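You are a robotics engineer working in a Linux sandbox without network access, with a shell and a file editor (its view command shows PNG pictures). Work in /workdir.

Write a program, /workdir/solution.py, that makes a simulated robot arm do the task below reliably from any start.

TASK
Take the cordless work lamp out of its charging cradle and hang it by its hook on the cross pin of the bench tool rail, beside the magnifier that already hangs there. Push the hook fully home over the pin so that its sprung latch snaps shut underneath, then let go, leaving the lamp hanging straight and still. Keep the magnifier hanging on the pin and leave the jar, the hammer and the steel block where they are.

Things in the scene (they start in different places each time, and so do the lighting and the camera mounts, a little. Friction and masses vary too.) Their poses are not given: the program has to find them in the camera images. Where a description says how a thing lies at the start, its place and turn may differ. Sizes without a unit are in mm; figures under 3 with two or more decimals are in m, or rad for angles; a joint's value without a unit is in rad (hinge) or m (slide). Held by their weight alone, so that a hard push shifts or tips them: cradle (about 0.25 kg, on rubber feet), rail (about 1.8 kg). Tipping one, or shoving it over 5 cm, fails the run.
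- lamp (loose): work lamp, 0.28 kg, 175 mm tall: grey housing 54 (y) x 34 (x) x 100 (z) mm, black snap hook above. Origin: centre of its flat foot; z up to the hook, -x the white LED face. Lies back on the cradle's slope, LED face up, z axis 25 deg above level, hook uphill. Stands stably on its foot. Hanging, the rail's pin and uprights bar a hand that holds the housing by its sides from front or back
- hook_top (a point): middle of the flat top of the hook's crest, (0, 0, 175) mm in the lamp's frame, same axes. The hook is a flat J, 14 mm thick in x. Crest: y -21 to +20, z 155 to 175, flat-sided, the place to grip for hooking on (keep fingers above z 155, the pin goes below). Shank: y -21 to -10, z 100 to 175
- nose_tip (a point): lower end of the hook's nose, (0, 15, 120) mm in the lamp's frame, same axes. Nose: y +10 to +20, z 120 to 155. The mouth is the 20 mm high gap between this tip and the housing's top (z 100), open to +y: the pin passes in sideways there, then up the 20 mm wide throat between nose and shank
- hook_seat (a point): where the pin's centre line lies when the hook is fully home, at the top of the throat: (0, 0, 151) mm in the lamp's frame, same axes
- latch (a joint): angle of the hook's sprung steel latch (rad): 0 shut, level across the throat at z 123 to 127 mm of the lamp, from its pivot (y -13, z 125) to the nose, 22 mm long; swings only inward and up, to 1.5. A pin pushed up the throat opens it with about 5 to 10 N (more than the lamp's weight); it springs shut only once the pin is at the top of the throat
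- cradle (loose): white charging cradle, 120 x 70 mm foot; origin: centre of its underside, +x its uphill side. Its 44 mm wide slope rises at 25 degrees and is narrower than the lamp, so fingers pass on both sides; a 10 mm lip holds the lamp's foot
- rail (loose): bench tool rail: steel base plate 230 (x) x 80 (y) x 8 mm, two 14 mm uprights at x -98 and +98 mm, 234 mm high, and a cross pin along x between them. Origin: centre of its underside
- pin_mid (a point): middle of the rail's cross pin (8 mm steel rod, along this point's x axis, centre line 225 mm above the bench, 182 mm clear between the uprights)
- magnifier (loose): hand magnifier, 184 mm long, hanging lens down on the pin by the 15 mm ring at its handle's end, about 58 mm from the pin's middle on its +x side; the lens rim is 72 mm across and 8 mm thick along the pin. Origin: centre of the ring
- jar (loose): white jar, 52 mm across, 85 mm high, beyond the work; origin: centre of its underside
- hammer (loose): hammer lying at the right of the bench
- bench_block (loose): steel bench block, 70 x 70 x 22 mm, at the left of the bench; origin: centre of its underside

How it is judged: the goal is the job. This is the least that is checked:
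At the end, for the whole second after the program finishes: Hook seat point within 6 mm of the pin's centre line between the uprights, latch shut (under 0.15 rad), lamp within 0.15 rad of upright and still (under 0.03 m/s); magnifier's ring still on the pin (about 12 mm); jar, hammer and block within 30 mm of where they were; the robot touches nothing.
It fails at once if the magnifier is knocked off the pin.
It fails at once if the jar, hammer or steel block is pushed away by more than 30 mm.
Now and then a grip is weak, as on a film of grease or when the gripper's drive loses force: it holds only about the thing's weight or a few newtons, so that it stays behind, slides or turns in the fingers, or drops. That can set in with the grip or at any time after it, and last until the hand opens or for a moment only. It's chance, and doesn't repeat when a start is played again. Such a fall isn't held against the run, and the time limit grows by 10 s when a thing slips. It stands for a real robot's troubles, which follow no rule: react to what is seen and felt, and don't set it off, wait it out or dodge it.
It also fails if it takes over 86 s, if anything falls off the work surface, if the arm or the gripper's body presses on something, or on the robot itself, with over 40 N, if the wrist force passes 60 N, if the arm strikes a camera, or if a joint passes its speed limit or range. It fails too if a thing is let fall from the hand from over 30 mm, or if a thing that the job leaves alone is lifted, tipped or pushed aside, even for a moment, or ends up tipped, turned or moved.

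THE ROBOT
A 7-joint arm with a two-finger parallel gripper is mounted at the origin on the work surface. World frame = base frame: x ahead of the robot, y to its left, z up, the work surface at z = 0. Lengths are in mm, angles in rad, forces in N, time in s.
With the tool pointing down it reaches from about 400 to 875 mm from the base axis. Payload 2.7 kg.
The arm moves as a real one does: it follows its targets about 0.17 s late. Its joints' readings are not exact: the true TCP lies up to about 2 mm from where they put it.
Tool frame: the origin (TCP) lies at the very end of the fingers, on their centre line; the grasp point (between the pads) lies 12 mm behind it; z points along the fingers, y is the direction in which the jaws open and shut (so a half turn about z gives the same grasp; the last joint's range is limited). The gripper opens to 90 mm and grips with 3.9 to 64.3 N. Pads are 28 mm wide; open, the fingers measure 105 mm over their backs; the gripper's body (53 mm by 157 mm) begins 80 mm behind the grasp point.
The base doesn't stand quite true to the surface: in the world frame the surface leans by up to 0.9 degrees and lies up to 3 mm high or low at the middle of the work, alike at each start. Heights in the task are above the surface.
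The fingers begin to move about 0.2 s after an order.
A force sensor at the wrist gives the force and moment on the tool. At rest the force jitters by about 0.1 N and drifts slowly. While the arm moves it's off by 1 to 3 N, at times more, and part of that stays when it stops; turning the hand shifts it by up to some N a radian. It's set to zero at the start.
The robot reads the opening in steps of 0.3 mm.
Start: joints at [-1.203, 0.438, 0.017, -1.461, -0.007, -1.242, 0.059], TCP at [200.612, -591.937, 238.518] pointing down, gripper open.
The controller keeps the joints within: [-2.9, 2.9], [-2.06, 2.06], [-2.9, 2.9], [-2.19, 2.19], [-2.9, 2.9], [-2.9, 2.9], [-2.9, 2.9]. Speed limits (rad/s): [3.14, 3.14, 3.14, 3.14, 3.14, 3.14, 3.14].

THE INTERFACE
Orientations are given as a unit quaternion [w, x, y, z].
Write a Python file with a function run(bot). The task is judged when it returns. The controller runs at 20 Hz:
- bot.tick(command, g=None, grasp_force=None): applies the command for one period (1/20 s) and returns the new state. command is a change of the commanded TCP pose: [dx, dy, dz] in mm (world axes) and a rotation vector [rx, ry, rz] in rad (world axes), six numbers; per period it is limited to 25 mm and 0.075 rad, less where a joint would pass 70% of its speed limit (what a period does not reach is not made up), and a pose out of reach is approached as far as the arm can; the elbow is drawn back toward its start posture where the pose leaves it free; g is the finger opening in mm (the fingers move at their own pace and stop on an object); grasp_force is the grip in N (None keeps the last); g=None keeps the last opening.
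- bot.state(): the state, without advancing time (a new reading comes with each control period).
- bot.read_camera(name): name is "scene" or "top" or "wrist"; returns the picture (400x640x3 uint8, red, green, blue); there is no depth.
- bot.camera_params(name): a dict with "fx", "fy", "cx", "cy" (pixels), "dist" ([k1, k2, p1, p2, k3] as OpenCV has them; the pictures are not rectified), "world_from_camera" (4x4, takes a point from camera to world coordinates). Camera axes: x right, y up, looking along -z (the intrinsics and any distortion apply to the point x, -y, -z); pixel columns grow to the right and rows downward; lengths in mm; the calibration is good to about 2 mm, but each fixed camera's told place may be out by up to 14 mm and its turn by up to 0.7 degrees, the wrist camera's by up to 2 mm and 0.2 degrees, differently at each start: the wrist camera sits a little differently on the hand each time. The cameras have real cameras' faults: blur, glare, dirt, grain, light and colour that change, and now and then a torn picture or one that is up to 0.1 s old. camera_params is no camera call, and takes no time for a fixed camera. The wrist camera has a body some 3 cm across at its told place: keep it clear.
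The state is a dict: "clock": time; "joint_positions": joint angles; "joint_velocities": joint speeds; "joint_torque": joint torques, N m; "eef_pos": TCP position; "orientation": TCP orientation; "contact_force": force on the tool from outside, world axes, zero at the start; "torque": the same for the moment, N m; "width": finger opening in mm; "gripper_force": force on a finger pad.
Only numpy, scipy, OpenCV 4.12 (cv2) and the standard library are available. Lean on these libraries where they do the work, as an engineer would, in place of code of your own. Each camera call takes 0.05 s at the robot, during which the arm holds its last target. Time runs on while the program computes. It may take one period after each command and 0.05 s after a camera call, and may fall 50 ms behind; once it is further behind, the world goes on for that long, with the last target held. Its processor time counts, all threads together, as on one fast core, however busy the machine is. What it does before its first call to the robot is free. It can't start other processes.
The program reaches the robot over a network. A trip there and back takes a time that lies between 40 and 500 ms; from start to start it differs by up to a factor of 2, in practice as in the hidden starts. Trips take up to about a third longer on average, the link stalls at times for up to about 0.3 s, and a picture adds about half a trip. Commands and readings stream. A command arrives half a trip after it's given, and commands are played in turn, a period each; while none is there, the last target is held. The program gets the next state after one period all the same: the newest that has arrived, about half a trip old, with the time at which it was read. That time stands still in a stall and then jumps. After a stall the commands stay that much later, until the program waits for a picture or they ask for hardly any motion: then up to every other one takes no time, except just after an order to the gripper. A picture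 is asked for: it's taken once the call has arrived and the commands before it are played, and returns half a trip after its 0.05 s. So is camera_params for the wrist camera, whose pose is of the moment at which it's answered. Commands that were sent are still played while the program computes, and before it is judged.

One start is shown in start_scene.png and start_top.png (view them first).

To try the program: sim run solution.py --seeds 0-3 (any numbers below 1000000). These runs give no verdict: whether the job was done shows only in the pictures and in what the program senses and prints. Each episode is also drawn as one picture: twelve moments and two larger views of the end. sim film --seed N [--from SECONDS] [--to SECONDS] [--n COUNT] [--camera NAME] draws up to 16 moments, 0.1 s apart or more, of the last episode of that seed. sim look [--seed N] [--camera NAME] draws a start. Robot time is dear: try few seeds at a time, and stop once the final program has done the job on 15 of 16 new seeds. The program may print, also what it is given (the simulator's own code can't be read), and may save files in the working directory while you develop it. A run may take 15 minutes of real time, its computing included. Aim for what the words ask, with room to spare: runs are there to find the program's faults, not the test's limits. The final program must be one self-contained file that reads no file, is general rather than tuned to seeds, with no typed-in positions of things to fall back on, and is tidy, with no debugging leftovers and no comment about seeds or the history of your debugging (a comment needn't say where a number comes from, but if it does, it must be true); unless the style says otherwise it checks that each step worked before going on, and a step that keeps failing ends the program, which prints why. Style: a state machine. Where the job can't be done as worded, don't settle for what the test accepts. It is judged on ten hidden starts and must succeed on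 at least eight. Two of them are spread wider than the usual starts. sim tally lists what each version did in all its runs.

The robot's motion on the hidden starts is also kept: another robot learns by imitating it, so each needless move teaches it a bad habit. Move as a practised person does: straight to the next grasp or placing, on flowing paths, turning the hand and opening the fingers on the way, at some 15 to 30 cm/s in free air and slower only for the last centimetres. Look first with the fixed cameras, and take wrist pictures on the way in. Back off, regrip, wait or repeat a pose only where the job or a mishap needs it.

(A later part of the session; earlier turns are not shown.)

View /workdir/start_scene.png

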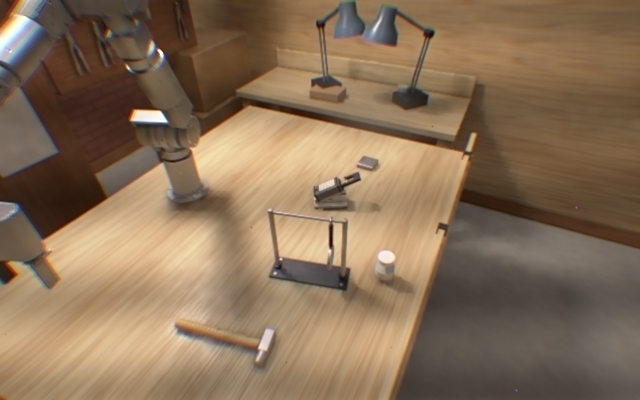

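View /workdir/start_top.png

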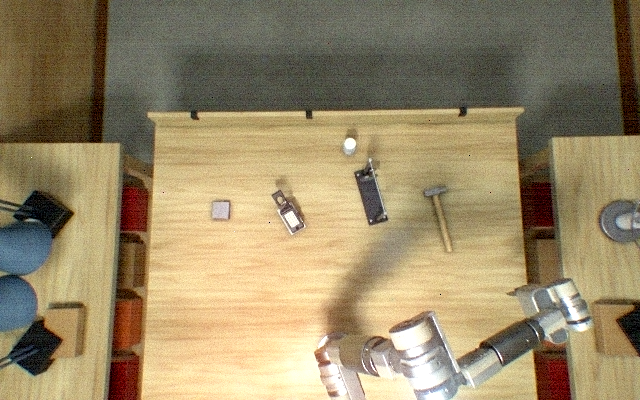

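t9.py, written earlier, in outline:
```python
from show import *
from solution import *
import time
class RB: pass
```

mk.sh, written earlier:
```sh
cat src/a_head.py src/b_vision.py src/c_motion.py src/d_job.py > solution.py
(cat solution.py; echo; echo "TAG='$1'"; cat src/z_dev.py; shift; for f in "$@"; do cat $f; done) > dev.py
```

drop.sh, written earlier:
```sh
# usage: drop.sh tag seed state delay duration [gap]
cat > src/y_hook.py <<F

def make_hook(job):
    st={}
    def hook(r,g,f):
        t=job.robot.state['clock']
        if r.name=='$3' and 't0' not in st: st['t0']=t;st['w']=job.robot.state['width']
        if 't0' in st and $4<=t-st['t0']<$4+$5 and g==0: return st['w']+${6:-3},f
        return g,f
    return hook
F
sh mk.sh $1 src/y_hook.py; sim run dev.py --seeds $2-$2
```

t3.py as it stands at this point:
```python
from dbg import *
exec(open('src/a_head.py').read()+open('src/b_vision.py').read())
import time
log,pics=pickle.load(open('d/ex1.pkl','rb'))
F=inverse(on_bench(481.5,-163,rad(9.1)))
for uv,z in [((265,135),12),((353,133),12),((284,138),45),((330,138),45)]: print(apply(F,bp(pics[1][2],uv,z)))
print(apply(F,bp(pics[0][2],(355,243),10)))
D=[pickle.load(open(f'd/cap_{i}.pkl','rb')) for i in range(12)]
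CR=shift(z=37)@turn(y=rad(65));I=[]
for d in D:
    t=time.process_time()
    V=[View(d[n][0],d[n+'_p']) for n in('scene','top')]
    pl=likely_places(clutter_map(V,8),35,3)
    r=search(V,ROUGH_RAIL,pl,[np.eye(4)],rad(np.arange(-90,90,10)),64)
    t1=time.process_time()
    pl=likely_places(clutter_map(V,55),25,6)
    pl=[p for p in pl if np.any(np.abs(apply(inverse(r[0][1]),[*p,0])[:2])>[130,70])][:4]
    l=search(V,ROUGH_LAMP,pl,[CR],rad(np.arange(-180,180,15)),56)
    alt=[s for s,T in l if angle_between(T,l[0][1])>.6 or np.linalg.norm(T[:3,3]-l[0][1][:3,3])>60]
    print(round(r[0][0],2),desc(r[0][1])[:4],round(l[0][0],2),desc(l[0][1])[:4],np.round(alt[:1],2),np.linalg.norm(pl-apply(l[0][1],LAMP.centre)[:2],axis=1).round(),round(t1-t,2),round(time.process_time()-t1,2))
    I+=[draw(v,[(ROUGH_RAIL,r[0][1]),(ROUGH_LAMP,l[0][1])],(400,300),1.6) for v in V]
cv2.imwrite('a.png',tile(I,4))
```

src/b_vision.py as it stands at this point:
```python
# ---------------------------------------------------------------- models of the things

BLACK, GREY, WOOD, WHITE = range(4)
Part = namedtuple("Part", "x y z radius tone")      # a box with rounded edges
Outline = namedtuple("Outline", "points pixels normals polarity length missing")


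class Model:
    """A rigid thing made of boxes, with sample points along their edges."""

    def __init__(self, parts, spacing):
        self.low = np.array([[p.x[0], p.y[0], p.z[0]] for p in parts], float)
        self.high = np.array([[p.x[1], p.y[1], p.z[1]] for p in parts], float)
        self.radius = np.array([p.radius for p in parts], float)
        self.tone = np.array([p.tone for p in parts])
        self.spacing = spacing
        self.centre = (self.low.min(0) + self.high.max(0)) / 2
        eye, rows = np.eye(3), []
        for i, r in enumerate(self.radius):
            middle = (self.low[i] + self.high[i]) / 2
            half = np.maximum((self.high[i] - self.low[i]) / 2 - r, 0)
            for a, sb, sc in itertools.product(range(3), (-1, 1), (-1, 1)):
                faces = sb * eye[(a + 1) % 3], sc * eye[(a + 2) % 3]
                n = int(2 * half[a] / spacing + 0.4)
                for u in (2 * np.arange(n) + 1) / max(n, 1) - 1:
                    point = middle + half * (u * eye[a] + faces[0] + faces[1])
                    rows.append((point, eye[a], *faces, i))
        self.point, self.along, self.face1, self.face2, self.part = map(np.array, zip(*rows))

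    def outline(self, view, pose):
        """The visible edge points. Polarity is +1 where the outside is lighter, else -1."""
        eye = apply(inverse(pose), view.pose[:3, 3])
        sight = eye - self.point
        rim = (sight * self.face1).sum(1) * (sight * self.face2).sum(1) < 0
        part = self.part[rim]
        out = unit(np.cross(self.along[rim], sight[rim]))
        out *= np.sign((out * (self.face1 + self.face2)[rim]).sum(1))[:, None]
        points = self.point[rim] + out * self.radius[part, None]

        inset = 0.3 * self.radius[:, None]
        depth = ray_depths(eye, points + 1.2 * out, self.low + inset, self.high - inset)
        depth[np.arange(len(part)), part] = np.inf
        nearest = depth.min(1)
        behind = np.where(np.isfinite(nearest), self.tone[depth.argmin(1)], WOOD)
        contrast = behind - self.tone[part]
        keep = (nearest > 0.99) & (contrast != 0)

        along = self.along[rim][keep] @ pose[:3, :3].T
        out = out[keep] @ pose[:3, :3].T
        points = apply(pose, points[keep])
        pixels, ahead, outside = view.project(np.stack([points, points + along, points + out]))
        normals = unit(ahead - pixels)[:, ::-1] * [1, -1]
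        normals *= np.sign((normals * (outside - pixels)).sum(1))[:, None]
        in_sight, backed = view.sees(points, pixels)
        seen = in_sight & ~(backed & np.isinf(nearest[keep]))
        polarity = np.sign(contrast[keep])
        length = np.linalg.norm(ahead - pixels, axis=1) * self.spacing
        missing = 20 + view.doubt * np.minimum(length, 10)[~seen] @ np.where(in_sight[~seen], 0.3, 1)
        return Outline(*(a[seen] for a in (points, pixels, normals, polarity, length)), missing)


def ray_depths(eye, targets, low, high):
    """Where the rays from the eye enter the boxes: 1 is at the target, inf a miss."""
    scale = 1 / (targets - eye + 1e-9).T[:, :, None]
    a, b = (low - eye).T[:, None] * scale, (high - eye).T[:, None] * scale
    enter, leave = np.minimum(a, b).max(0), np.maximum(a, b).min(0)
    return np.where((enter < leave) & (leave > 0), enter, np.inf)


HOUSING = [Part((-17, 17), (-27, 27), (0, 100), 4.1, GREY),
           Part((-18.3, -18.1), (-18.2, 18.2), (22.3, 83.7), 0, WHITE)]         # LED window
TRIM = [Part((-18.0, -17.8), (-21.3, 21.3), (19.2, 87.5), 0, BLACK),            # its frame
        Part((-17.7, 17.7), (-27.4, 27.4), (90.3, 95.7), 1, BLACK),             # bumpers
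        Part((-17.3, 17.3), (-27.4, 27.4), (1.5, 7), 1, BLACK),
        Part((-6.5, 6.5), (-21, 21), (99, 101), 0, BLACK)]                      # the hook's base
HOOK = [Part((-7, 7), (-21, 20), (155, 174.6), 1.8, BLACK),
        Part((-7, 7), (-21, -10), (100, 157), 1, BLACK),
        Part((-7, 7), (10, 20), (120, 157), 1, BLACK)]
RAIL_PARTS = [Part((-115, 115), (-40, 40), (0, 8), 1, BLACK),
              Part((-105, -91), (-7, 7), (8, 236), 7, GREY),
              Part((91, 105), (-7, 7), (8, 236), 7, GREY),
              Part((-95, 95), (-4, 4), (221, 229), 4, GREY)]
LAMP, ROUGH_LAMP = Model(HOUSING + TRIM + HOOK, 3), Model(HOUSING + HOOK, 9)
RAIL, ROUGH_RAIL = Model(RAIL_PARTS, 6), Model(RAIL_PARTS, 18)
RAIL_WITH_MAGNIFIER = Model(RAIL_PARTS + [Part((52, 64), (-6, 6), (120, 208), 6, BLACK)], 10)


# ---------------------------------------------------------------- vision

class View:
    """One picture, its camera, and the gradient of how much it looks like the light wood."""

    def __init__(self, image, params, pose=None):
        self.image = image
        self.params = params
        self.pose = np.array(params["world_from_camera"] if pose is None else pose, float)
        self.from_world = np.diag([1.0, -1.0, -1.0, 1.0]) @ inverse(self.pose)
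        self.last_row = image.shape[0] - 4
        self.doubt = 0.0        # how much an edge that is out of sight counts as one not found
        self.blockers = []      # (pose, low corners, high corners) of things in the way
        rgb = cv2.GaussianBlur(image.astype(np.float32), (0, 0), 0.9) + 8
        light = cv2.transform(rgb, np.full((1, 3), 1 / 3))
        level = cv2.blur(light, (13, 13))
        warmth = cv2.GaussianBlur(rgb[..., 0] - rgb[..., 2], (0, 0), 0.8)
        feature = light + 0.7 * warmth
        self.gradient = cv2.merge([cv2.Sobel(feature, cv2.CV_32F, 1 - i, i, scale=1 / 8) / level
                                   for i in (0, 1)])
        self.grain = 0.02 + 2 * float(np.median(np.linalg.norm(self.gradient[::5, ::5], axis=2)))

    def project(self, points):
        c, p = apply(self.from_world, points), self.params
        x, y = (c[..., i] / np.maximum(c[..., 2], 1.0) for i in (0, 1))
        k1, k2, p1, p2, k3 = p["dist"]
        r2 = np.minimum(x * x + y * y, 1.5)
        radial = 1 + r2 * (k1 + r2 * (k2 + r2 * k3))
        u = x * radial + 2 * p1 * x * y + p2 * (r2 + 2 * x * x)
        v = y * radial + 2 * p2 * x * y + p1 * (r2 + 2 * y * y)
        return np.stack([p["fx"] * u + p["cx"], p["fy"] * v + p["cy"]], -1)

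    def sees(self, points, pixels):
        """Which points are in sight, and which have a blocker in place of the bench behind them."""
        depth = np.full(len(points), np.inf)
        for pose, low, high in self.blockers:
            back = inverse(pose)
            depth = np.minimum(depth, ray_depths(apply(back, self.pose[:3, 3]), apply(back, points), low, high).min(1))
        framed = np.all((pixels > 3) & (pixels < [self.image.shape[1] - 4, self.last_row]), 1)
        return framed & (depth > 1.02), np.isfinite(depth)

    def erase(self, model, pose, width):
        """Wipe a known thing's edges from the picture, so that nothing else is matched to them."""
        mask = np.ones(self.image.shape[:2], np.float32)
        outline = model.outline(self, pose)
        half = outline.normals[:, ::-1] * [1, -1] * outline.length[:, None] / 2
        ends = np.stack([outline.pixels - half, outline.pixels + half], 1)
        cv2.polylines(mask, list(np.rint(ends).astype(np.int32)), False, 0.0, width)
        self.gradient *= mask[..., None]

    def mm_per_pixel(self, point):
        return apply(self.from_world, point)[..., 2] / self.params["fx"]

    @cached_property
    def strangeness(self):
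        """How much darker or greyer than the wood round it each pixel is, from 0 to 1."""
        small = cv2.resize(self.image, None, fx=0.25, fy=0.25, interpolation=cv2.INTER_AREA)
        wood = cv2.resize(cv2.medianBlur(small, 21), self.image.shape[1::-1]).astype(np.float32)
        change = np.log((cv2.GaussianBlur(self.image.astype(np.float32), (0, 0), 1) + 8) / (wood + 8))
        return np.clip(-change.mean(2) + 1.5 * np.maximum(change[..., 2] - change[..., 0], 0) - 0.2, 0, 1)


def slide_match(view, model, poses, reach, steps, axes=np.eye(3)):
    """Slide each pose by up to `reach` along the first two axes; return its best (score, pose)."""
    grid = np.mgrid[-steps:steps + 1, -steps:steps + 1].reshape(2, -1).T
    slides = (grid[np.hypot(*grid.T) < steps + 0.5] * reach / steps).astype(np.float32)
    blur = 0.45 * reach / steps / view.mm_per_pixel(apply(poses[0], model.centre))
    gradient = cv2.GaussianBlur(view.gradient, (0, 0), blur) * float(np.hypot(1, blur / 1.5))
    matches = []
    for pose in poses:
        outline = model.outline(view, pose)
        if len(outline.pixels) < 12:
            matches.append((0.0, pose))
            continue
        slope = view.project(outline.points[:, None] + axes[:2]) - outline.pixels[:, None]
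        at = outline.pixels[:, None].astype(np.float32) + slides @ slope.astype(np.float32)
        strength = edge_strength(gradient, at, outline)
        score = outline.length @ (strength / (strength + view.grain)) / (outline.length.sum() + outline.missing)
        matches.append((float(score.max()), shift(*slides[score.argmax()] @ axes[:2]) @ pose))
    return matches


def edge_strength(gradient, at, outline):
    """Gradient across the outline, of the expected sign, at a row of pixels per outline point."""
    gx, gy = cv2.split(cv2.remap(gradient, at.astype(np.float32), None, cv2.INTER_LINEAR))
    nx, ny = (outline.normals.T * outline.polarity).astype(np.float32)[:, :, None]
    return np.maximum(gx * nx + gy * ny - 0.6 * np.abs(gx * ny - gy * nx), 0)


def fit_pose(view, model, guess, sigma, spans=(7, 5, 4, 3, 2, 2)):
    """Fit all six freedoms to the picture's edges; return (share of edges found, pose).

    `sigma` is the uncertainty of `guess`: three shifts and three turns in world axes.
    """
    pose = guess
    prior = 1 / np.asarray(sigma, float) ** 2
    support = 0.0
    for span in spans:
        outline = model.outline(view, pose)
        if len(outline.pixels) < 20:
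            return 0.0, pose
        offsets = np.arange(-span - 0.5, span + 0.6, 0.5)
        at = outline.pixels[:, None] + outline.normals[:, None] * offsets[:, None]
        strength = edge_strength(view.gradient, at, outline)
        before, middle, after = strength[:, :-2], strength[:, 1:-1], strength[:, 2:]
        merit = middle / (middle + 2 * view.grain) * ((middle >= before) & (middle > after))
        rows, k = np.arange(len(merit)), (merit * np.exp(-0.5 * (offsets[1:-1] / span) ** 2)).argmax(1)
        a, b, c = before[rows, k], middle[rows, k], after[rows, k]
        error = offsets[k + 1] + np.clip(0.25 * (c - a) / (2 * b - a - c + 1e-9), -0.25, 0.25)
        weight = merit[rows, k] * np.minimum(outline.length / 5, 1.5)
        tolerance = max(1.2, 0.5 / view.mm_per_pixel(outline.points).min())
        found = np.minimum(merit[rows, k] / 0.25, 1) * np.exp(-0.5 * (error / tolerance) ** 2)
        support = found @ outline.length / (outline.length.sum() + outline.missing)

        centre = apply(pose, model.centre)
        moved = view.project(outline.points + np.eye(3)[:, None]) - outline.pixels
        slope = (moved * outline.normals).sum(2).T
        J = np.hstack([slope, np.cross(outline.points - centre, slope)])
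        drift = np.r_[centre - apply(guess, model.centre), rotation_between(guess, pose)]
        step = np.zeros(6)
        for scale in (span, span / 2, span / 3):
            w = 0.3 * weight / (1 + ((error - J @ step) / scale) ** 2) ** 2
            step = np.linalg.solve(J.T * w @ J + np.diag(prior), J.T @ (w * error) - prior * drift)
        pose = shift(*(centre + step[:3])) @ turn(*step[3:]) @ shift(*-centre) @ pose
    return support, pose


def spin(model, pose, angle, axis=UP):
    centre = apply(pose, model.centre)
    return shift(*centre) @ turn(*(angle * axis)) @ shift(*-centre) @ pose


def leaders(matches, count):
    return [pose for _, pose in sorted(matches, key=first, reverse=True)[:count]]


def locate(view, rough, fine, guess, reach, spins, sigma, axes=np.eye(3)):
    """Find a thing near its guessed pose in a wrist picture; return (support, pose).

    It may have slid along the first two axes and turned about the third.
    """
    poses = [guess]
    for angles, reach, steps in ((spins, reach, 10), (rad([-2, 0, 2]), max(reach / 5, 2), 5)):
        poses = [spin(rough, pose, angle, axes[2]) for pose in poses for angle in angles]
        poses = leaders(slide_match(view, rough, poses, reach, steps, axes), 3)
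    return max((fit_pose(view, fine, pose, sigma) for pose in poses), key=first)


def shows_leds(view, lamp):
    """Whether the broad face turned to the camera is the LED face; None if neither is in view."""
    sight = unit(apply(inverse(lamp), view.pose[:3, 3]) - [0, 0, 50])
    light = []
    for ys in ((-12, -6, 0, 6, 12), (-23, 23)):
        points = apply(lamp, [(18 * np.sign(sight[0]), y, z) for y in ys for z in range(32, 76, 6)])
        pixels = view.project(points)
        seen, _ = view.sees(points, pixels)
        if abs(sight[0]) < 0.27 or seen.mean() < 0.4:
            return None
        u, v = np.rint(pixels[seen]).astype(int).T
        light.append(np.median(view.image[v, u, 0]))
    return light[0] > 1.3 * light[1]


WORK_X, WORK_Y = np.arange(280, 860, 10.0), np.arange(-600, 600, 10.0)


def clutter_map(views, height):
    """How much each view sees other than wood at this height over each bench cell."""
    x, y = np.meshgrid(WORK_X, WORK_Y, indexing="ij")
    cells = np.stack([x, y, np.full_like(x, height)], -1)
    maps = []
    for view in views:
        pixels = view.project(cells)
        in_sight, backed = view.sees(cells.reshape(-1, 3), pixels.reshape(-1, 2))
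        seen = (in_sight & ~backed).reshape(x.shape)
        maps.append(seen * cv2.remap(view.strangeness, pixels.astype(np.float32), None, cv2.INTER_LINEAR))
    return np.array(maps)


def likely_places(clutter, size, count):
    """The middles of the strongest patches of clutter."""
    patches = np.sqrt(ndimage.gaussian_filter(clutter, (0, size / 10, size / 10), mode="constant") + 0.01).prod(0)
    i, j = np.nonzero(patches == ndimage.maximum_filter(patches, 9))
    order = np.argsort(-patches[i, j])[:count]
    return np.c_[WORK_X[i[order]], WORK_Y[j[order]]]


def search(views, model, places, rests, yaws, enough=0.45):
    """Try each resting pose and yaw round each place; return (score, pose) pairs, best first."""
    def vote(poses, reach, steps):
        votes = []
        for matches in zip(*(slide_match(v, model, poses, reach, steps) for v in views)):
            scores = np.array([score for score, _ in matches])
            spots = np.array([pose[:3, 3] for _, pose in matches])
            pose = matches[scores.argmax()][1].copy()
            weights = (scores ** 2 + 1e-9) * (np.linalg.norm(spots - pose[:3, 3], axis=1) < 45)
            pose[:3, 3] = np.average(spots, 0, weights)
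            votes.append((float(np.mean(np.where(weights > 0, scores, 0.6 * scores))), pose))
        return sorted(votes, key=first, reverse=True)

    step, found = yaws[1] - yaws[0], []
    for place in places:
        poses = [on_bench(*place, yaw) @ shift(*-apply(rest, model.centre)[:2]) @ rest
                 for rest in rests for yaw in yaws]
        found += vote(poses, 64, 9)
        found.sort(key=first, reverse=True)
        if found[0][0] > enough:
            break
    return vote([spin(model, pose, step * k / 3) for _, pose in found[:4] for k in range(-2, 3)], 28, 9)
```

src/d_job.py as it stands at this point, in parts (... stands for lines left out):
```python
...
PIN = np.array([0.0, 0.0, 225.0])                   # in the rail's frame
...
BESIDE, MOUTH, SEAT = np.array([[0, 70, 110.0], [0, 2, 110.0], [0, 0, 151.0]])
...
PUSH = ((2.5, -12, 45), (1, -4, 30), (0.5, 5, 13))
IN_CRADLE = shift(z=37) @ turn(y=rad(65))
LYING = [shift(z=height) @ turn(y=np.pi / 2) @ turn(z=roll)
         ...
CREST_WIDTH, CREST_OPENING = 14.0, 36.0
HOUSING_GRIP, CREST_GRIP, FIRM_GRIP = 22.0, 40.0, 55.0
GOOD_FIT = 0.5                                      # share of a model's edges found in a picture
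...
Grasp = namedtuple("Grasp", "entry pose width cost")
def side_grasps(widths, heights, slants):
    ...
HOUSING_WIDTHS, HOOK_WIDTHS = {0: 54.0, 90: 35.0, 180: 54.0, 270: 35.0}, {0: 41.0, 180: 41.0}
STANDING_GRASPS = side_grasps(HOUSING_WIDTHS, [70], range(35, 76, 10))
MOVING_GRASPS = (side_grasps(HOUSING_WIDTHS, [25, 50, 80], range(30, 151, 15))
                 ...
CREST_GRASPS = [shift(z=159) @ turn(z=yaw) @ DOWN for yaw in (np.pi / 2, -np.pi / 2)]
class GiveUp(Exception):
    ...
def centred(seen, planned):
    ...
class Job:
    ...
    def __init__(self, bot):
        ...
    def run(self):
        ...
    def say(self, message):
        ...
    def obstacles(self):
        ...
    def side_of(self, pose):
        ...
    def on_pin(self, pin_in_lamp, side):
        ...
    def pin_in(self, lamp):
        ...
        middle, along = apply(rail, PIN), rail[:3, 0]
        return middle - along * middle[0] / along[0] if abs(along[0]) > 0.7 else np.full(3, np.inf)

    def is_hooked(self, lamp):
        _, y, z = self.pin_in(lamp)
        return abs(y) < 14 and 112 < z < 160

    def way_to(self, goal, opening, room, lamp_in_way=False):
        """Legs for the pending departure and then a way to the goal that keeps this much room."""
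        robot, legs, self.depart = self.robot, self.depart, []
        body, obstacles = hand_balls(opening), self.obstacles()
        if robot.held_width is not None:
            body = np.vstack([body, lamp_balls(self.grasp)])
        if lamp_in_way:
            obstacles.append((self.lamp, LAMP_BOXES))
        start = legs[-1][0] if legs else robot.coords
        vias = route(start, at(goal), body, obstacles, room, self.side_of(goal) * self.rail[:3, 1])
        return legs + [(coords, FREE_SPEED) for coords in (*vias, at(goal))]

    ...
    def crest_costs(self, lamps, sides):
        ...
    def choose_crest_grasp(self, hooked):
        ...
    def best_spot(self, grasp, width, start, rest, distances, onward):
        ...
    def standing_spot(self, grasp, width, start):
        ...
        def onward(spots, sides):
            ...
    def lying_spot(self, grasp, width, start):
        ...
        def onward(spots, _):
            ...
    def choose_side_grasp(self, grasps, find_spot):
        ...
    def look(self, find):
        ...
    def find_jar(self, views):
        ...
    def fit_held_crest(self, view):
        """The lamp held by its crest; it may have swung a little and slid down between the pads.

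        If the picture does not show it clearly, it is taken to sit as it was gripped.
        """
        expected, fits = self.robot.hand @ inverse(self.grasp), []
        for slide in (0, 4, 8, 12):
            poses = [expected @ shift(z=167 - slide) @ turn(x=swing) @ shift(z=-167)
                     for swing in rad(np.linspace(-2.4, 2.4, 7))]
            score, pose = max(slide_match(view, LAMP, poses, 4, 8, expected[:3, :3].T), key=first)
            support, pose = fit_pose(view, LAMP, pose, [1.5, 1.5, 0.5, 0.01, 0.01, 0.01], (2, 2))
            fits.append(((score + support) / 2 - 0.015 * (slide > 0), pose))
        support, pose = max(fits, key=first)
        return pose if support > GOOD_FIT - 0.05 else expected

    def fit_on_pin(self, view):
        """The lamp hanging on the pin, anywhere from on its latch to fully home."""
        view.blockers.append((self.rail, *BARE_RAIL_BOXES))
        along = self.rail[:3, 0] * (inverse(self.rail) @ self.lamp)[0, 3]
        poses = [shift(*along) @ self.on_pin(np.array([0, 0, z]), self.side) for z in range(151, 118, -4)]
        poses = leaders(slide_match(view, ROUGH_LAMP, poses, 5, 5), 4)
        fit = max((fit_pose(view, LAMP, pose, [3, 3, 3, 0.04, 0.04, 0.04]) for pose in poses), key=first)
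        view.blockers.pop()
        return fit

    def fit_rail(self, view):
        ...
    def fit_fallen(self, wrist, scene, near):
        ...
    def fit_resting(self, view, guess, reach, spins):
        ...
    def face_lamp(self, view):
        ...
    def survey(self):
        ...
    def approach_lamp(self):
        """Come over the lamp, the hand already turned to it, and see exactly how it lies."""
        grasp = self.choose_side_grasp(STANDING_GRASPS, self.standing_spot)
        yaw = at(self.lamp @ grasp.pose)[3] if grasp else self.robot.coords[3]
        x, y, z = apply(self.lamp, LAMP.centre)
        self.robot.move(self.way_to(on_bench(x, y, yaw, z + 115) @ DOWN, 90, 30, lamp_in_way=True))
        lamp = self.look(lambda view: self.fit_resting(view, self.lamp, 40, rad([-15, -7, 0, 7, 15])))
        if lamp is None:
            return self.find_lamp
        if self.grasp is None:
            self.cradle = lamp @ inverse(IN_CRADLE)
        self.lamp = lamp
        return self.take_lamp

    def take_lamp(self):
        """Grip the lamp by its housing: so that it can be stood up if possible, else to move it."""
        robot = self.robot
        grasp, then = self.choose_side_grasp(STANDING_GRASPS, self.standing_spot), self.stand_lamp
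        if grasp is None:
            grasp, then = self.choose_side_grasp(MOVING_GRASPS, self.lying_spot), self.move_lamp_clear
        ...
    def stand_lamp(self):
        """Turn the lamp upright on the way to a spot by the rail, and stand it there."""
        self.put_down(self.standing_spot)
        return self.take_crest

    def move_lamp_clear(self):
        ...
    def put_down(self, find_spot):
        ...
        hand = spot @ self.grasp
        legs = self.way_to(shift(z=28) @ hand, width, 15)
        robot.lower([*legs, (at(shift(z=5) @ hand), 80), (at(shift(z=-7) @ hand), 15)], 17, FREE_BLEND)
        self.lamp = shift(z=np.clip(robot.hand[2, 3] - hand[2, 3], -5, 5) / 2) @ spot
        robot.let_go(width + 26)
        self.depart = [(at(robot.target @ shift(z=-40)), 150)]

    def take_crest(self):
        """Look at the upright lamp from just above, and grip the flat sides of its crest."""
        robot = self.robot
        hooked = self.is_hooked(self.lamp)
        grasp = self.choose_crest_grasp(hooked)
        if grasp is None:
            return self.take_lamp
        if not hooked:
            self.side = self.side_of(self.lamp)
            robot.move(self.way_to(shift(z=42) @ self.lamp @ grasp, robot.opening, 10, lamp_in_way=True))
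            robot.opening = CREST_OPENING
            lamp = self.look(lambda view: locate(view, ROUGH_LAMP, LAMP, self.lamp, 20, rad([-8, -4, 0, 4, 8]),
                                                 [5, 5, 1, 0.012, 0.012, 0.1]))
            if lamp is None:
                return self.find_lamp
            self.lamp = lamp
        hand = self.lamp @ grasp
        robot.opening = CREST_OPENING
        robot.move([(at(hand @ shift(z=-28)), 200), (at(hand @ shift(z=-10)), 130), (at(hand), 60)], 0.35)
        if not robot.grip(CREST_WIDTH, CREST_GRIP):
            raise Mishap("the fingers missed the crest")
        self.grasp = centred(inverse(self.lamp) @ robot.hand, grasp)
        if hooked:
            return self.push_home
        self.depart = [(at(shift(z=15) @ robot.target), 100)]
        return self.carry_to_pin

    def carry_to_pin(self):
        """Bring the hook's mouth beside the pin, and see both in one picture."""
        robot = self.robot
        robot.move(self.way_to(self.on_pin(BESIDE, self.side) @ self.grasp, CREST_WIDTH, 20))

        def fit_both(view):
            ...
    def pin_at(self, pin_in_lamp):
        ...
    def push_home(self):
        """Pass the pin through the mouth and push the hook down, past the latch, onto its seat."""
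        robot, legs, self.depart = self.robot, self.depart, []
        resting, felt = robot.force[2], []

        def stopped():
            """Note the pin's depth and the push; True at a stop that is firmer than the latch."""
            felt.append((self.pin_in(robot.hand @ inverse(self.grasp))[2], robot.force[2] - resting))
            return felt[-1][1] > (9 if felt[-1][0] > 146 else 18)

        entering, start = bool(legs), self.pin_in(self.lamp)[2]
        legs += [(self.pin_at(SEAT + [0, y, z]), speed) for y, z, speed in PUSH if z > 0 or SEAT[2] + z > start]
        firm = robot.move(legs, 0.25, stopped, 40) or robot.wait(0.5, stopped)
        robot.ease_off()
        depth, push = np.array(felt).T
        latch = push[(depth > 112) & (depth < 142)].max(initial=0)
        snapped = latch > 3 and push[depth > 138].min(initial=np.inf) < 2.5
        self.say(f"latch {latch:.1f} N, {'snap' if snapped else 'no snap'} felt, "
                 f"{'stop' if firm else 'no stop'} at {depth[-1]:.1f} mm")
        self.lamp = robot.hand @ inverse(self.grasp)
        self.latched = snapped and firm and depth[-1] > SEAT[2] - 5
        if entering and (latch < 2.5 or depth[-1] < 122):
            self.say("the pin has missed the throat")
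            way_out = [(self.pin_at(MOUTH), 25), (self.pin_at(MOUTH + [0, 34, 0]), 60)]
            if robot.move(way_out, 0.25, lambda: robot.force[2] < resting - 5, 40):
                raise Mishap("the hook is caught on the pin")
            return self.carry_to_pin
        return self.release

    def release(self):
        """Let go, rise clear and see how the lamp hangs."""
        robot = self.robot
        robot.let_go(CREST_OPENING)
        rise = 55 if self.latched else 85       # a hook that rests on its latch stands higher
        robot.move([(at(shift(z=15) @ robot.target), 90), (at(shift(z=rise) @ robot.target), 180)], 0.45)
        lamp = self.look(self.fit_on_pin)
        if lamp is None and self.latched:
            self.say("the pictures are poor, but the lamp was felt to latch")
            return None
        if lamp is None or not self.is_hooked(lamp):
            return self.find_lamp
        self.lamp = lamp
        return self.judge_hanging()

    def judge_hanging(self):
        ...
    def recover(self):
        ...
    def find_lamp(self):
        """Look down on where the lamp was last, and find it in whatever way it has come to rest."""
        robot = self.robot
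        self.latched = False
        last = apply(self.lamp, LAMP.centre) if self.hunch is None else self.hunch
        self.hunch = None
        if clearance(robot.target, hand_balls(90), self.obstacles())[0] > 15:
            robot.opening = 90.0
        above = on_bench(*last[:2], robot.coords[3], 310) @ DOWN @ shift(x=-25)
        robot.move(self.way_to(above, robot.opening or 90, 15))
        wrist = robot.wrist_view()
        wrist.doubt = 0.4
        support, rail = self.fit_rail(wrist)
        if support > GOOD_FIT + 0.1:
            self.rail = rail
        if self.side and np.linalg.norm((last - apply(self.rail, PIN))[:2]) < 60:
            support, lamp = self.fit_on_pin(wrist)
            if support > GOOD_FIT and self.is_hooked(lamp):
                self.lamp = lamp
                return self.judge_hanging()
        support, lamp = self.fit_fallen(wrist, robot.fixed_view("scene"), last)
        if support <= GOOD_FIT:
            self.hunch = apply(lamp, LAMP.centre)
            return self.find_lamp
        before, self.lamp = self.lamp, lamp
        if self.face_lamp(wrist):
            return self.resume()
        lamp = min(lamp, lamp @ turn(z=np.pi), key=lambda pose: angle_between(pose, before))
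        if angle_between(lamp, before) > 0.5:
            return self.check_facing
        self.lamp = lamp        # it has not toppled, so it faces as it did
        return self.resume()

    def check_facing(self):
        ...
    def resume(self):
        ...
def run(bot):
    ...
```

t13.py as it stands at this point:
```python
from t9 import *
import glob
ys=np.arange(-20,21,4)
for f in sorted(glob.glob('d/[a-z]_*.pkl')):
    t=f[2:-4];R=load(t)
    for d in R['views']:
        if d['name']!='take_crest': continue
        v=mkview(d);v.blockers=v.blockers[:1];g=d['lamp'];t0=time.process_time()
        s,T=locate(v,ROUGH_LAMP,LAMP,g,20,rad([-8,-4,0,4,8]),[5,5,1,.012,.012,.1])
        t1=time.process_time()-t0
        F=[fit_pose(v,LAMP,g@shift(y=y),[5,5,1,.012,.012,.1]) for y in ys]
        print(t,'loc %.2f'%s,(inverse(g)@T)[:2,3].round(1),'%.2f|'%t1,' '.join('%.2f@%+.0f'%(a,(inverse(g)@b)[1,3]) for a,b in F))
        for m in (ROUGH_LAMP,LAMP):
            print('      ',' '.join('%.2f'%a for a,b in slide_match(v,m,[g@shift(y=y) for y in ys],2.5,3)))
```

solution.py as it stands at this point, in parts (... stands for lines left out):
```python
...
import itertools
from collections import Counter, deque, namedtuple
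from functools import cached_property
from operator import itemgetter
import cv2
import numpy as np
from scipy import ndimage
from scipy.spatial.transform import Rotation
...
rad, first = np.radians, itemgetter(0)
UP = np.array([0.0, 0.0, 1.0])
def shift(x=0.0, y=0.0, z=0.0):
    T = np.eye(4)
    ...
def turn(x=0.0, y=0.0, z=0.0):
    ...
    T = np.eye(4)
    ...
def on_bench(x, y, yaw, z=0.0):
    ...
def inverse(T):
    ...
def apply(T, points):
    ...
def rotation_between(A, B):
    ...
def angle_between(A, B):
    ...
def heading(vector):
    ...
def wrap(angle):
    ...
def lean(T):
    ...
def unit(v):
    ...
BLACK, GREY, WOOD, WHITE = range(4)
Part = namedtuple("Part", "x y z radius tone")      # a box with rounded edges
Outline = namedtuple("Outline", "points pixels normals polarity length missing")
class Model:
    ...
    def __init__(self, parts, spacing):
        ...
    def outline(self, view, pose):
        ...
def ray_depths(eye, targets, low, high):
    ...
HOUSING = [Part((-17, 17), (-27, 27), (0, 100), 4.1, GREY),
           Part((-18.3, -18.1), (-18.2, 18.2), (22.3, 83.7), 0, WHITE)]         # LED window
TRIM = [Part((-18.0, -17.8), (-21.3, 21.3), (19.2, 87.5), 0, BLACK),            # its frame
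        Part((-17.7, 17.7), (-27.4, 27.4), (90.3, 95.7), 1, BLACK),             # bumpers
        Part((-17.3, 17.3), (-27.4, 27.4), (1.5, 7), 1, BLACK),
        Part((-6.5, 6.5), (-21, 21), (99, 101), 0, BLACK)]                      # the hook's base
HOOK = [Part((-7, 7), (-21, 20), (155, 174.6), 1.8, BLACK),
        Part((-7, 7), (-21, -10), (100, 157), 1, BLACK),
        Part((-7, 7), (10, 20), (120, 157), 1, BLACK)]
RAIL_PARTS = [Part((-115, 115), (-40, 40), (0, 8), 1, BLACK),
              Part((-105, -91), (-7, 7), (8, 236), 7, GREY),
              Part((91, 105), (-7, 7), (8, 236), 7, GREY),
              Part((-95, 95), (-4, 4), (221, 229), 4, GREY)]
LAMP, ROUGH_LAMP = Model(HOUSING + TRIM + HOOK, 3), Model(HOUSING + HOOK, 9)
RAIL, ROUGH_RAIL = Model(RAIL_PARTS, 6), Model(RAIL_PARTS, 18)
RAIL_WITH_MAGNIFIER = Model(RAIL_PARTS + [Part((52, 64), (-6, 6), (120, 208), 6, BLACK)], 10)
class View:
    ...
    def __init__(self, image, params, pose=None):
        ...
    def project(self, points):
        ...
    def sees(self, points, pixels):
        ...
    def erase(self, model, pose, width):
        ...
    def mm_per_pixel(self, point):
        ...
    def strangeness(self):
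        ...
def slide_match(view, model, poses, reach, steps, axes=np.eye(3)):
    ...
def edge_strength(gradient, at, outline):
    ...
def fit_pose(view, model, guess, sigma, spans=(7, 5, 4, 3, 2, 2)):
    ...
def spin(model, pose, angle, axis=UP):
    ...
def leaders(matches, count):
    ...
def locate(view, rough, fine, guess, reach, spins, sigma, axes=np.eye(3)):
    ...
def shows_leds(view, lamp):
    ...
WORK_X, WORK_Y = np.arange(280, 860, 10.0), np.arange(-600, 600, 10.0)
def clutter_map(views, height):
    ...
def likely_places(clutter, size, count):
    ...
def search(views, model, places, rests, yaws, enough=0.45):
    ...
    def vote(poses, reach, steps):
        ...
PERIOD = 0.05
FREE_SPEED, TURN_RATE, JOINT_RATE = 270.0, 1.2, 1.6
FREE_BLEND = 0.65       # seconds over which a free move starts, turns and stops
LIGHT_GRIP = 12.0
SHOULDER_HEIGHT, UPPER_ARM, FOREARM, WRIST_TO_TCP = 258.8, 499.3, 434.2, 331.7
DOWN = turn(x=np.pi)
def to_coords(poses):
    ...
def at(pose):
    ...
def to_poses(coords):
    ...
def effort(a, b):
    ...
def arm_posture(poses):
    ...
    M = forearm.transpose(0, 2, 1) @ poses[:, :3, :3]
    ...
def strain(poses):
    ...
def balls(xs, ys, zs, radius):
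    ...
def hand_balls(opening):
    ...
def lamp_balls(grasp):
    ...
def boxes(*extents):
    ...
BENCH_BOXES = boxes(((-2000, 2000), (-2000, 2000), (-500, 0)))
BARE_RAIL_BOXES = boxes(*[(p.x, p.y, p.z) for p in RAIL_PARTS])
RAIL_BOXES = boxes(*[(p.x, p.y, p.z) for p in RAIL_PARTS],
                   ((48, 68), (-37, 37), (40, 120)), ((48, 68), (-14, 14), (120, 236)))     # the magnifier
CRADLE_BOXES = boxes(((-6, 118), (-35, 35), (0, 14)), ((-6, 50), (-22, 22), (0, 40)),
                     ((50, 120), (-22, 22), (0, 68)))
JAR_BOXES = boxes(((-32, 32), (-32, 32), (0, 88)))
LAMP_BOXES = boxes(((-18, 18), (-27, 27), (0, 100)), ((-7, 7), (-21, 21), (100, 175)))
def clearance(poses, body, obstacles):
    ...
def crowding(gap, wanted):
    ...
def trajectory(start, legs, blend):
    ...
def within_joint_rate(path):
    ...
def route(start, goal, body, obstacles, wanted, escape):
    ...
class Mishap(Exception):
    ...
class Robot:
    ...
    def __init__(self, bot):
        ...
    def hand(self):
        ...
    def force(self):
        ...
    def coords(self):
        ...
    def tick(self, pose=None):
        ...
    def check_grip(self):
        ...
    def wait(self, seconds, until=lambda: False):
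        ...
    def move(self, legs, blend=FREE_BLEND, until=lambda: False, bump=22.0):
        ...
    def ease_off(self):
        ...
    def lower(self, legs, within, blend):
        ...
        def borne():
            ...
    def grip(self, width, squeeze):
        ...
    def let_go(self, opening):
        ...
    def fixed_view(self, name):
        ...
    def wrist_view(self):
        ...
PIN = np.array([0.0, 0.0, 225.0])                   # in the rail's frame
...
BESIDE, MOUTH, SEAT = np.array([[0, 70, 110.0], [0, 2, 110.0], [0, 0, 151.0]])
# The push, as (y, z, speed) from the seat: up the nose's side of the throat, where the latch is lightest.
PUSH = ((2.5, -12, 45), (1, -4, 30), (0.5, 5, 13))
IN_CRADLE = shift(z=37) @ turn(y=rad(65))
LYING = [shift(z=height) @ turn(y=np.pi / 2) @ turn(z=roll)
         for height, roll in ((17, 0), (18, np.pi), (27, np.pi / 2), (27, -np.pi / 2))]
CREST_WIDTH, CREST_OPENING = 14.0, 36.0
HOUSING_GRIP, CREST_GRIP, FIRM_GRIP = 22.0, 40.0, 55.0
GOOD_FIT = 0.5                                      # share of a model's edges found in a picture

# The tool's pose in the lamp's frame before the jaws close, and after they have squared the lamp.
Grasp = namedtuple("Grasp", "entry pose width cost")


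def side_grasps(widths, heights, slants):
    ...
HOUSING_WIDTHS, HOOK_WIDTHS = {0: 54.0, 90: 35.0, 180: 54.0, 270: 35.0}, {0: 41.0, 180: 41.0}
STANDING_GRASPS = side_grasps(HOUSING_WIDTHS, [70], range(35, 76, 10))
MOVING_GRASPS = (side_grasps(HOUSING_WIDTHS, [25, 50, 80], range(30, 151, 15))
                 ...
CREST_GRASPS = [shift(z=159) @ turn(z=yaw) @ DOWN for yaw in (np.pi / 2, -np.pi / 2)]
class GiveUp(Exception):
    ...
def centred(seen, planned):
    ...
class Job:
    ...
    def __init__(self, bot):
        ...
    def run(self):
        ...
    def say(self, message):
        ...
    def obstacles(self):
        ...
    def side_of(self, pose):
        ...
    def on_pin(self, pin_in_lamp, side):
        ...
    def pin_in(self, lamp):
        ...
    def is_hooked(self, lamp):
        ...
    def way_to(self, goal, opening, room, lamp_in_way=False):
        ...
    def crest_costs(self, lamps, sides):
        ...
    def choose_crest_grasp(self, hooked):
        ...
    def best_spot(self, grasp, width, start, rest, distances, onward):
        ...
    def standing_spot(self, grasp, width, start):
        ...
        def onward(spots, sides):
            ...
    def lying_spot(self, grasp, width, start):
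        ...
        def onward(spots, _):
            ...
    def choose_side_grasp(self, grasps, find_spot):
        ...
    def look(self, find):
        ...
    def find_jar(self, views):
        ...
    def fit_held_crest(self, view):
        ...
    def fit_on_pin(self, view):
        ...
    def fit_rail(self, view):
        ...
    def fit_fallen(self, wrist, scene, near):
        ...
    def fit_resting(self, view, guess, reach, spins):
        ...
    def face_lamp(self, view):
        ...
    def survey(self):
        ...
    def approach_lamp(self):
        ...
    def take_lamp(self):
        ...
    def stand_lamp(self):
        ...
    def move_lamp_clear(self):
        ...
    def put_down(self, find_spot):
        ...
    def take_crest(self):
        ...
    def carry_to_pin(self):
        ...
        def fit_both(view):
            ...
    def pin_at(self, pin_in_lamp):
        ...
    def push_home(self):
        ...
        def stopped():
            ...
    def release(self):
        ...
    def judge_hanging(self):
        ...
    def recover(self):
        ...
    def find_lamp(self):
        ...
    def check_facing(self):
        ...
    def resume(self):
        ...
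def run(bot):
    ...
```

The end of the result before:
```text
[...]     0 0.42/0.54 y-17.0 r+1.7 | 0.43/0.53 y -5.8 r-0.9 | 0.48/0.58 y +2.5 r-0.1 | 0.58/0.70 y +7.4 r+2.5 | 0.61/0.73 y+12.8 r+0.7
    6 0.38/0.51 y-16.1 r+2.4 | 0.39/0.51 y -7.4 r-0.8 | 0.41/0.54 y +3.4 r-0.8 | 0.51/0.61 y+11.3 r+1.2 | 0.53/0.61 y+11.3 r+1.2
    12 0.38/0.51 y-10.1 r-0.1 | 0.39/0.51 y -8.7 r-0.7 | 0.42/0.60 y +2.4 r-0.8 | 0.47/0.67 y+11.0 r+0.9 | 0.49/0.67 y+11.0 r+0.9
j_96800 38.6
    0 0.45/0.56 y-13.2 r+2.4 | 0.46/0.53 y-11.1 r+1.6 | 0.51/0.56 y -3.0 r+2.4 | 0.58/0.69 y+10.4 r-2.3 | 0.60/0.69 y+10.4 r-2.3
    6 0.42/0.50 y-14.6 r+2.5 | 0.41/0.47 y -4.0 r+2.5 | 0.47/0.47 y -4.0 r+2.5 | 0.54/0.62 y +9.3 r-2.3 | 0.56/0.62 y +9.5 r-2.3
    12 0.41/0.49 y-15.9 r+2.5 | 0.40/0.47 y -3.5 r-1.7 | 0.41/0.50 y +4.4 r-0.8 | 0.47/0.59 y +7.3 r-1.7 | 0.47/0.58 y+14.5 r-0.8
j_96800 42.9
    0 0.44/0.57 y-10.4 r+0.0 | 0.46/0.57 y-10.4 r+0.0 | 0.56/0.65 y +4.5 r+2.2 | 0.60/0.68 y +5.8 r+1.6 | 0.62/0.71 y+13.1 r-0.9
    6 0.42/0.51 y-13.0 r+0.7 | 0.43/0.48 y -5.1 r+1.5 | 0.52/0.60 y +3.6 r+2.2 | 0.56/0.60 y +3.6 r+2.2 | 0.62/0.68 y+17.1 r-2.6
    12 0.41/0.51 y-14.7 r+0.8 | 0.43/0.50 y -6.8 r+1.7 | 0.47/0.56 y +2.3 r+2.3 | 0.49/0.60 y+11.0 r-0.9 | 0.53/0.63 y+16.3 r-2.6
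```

```bash
cd /workdir && python3 - <<'E'
p='src/b_vision.py';s=open(p).read()
old=s[s.index("def spin("):s.index("def shows_leds")]
new='''def spin(model, pose, angle):
    centre = apply(pose, model.centre)
    return shift(*centre) @ turn(z=angle) @ shift(*-centre) @ pose


def leaders(matches, count):
    return [pose for _, pose in sorted(matches, key=first, reverse=True)[:count]]


def locate(view, rough, fine, guess, reach, spins, sigma):
    """Find a thing in a wrist picture, slid and turned from its guessed pose; return (support, pose)."""
    poses = [guess]
    for angles, reach, steps in ((spins, reach, 10), (rad([-2, 0, 2]), max(reach / 5, 2), 5)):
        poses = [spin(rough, pose, angle) for pose in poses for angle in angles]
        poses = leaders(slide_match(view, rough, poses, reach, steps), 3)
    return max((fit_pose(view, fine, pose, sigma) for pose in poses), key=first)


def locate_standing(view, guess):
    """The standing lamp from above. Its cross edges look alike, so the fit is tried on each of them."""
    sigma = [5, 5, 1, 0.012, 0.012, 0.1]
    _, pose = locate(view, LAMP, LAMP, guess, 20, rad([-8, -4, 0, 4, 8]), sigma)
    return max((fit_pose(view, LAMP, pose @ shift(y=y), sigma) for y in range(-15, 16, 5)), key=first)


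'''
s=s.replace(old,new);open(p,'w').write(s)

p='src/d_job.py';s=open(p).read()
def rep(a,b):
    global s
    assert a in s,a
    s=s.replace(a,b)
rep('''self.look(lambda view: locate(view, ROUGH_LAMP, LAMP, self.lamp, 20, rad([-8, -4, 0, 4, 8]),
                                                 [5, 5, 1, 0.012, 0.012, 0.1]))''','self.look(lambda view: locate_standing(view, self.lamp))')
rep('''it may have swung a little and slid down between the pads.''','''it may have swung a little, and slid between the pads.''')
rep('''        for slide in (0, 4, 8, 12):
            poses = [expected @ shift(z=167 - slide) @ turn(x=swing) @ shift(z=-167)''','''        for aside, down in [(0, z) for z in (0, 4, 8, 12)] + [(y, 0) for y in (-14, -7, 7, 14)]:
            poses = [expected @ shift(0, aside, 167 - down) @ turn(x=swing) @ shift(z=-167)''')
rep("- 0.015 * (slide > 0), pose","- 0.015 * (down > 0) - 0.04 * (aside != 0), pose")
rep('''    def fit_on_pin(self, view):
        """The lamp hanging on the pin, anywhere from on its latch to fully home."""''','''    def fit_on_pin(self, view, swings=(0.0,)):
        """The lamp hanging on the pin, anywhere from on its latch to fully home."""''')
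rep('''        poses = [shift(*along) @ self.on_pin(np.array([0, 0, z]), self.side) for z in range(151, 118, -4)]
''','''        poses = [shift(*along) @ self.on_pin(np.zeros(3), self.side) @ turn(x=swing) @ shift(z=-z)
                 for z in range(151, 118, -4) for swing in swings]
''')
rep("if entering and (latch < 2.5 or depth[-1] < 122):","if depth[-1] < 135 or (entering and latch < 2.5):")
rep('''            support, lamp = self.fit_on_pin(wrist)
            if support > GOOD_FIT and self.is_hooked(lamp):
                self.lamp = lamp
                return self.judge_hanging()
''','''            support, lamp = self.fit_on_pin(wrist, rad(np.arange(-28, 29, 4)))
            if support > GOOD_FIT - 0.05 and self.is_hooked(lamp):
                self.lamp = self.at_rest_on_pin(lamp)
                return self.take_crest      # to still it, and to push it home
''')
rep('''        self.lamp = lamp
        return self.judge_hanging()

    def judge_hanging(self):
        """Finish if the hook is home, else take it again for another push."""
        gap = np.linalg.norm(self.pin_in(self.lamp) - SEAT)
        self.say(f"the lamp hangs {gap:.1f} mm from its seat and leans {lean(self.lamp):.2f} rad")
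        return None if gap < (10 if self.latched else 5) else self.take_crest
''','''        gap = np.linalg.norm(self.pin_in(lamp) - SEAT)
        self.say(f"the lamp hangs {gap:.1f} mm from its seat and leans {lean(lamp):.2f} rad")
        self.lamp = lamp
        return None if gap < (10 if self.latched else 5) and lean(lamp) < 0.12 else self.take_crest
''')
rep('''"""Let go, rise clear and see how the lamp hangs."""''','''"""Let go, rise clear, and finish if the lamp hangs home and straight."""''')
rep('''    def way_to(''','''    def at_rest_on_pin(self, lamp):
        """The pose about which a hooked lamp swings."""
        along = (inverse(self.rail) @ lamp @ shift(*SEAT))[0, 3]
        return shift(*along * self.rail[:3, 0]) @ self.on_pin(self.pin_in(lamp), self.side)

    def way_to(''')
open(p,'w').write(s)
E
rm src/new_loc.txt; sh mk.sh x; cat > t16.py <<'E'
from t9 import *
import glob
I=[]
for f in sorted(glob.glob('d/[a-z]_*.pkl')+glob.glob('d/r2*.pkl')):
    t=f[2:-4];R=load(t)
    for d in R['views']:
        if d['last_row']>390: continue
        v=mkview(d);v.blockers=v.blockers[:1];j=job(d,R);t0=time.process_time()
        if d['name']=='take_crest':
            s,T=locate_standing(v,d['lamp']);print(t,'crest %.2f'%s,(inverse(d['lamp'])@T)[:3,3].round(1),'%.2f'%(time.process_time()-t0))
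        elif d['name']=='carry_to_pin':
            T=j.fit_held_crest(v);e=d['hand']@inverse(d['grasp']);print(t,'   held',(apply(inverse(e)@T,[0,0,122])-[0,0,122]).round(1),'%.2f'%(time.process_time()-t0))
        elif d['name']=='find_lamp' and t[0] in 'jie':
            v.doubt=.4;s,rail=j.fit_rail(v)
            if s>.6:j.rail=rail
            j.side=1 if t[0]=='j' else -1
            s,T=j.fit_on_pin(v,rad(np.arange(-28,29,4)));print(t,'      pin %.2f'%s,j.pin_in(T).round(1),round(lean(T),2),'%.2f'%(time.process_time()-t0))
            if t[0]=='j':I.append(draw(v,[(LAMP,T)],(500,400),2))
cv2.imwrite('a.png',tile(I,3))
E
python3 t16.py 2>&1 | grep -v Gimb
```

View /workdir/a.png

```text
a_96697 crest 0.65 [-2.7  1.5  0.1] 0.23
a_96697    held [-0.6 -0.8 -0. ] 0.25
b_93636 crest 0.20 [  3.6 -33.1  -0. ] 0.23
b_93636 crest 0.19 [  4.1 -33.5   0. ] 0.22
b_93636 crest 0.70 [-1.5 -0.5  0.4] 0.23
b_93636    held [-1.4  0.   0. ] 0.25
c_96717 crest 0.73 [-1.7  0.1  0.2] 0.22
c_96717 crest 0.74 [-2.1  1.4 -0.1] 0.23
c_96717    held [-1.5 -0.2  0. ] 0.25
d_92939 crest 0.73 [-2.2  2.9  0.2] 0.22
d_92939    held [-0.3 -1.6  0. ] 0.25
e_97397 crest 0.72 [-5.2 -0.8 -0.1] 0.23
e_97397       pin 0.14 [  0.   -1.3 138.6] 0.49 0.26
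e_97397 crest 0.73 [ 2.  -0.8 -0.2] 0.22
e_97397    held [-1.8 -0.1 -0. ] 0.25
e_97397       pin 0.19 [  0.    2.7 118.5] 0.14 0.33
e_97397 crest 0.75 [-0.1  1.4 -0.3] 0.22
e_97397    held [-1.8 -1.6 -4. ] 0.25
f_94348 crest 0.68 [-1.6  2.9 -0.3] 0.23
f_94348    held [-0.1 -1.8  0. ] 0.26
f_97412 crest 0.72 [ 0.3  0.6 -0. ] 0.28
f_97412    held [ 1.   0.1 -0. ] 0.25
g_93195 crest 0.76 [2.3 3.  0.2] 0.22
g_93195    held [-0.8 -0.6  0.1] 0.25
g_93195 crest 0.66 [-16.2  -2.2   0.3] 0.22
g_93195    held [ 0.8 -0.2  0. ] 0.25
h_93505 crest 0.71 [0.5 2.5 0.3] 0.22
h_93505 crest 0.69 [0.1 1.4 0.2] 0.22
h_93505    held [-1.  -0.7  0.1] 0.24
i_94238 crest 0.72 [-2.8 -1.4 -0. ] 0.21
i_94238    held [-2.1 -0.   0. ] 0.24
i_94238       pin 0.38 [  0.   -3.1 122.8] 0.15 0.31
i_94238       pin 0.39 [  0.   -3.2 126.7] 0.14 0.29
i_94238       pin 0.28 [  0.    0.8 146.9] 0.29 0.30
i_94238       pin 0.31 [  0.    2.7 149.6] 0.37 0.31
i_94238       pin 0.32 [  0.   -0.4 151.2] 0.49 0.32
j_96800 crest 0.71 [ 0.4  1.3 -0.1] 0.22
j_96800    held [-0.7 13.3  0. ] 0.27
j_96800       pin 0.22 [  0.    1.9 118.5] 0.13 0.33
j_96800 crest 0.65 [ 3.2 -0.7 -0.2] 0.22
j_96800    held [0.2 8.6 0.1] 0.25
j_96800    held [ 0.1 12.4  0. ] 0.25
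j_96800       pin 0.67 [  0.   -0.3 151.3] 0.3 0.32
j_96800       pin 0.50 [  0.    5.2 143.1] 0.33 0.33
j_96800       pin 0.60 [  0.   -3.5 148.8] 0.29 0.32
j_96800       pin 0.56 [  0.   -4.1 147.9] 0.24 0.32
r2_93314 crest 0.72 [ 0.4 -1.2  0.3] 0.22
r2_93314    held [-0.6  0.9  0.1] 0.24
r2_95274 crest 0.73 [-0.3 -0.3  0.4] 0.21
r2_95274    held [-1.3  3.2 -0. ] 0.25
r2_97538 crest 0.70 [ 1.4 -7.5 -0.1] 0.23
r2_97538    held [-2.5 -0.6  0.1] 0.25
r2_97911 crest 0.72 [-2.6  2.6  0. ] 0.23
r2_97911    held [-0.5 -1.3  0.1] 0.25
```

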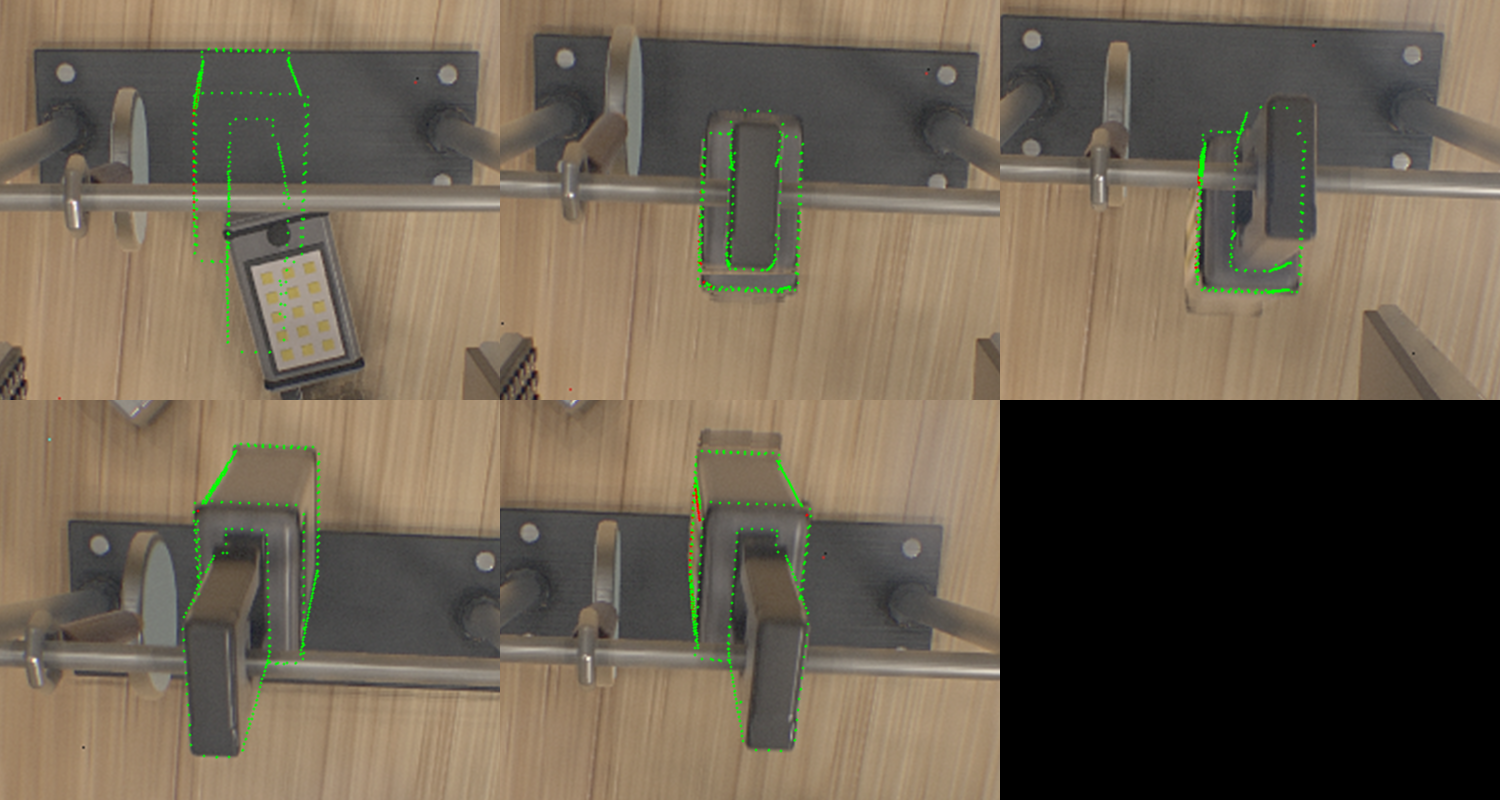

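```bash
cd /workdir && python3 - <<'E'
p='src/d_job.py';s=open(p).read()
def rep(a,b):
    global s
    assert a in s,a
    s=s.replace(a,b)
rep("support > GOOD_FIT - 0.05 and self.is_hooked","support > GOOD_FIT and self.is_hooked")
rep('''        """The pose about which a hooked lamp swings."""
''','''        """The pose of a hooked lamp; if it is seen swinging, the pose about which it swings."""
        if lean(lamp) < STRAIGHT:
            return lamp
''')
rep('''        self.lamp = lamp
        return None if gap < (10 if self.latched else 5) and lean(lamp) < 0.12''','''        self.lamp = self.at_rest_on_pin(lamp)
        return None if gap < (10 if self.latched else 5) and lean(lamp) < STRAIGHT''')
rep("GOOD_FIT = 0.5 ","STRAIGHT = 0.12                                     # the most that a hanging lamp may lean\nGOOD_FIT = 0.5 ")
open(p,'w').write(s)
E
sh mk.sh k; awk 'length>120' solution.py; sim run dev.py --seeds 103; cat drop.sh
```

```text
seed 103: ran (23.89 s, 1.02 s of it while the program computed)
  peaks (forces smoothed over 0.04 s; joint_speed as a share of its limit): {'wrist_N': 23.7, 'joint_speed': 0.48}
  printed:
      0.0 s  survey
      0.3 s  approach_lamp
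      4.9 s  take_lamp
      7.0 s  stand_lamp
     11.1 s  take_crest
     15.6 s  carry_to_pin
     18.1 s  push_home
     20.9 s  latch 8.0 N, snap felt, stop at 146.8 mm
     20.9 s  release
     22.5 s  the lamp hangs 0.7 mm from its seat and leans 0.02 rad
    saved k_96800
seed 103 drawn, picture: /workdir/pics/film_38_103.png
1 run
# usage: drop.sh tag seed state delay duration [gap]
cat > src/y_hook.py <<F

def make_hook(job):
    st={}
    def hook(r,g,f):
        t=job.robot.state['clock']
        if r.name=='$3' and 't0' not in st: st['t0']=t;st['w']=job.robot.state['width']
        if 't0' in st and $4<=t-st['t0']<$4+$5 and g==0: return st['w']+${6:-3},f
        return g,f
    return hook
F
sh mk.sh $1 src/y_hook.py src/y_after.py; sim run dev.py --seeds $2-$2
```

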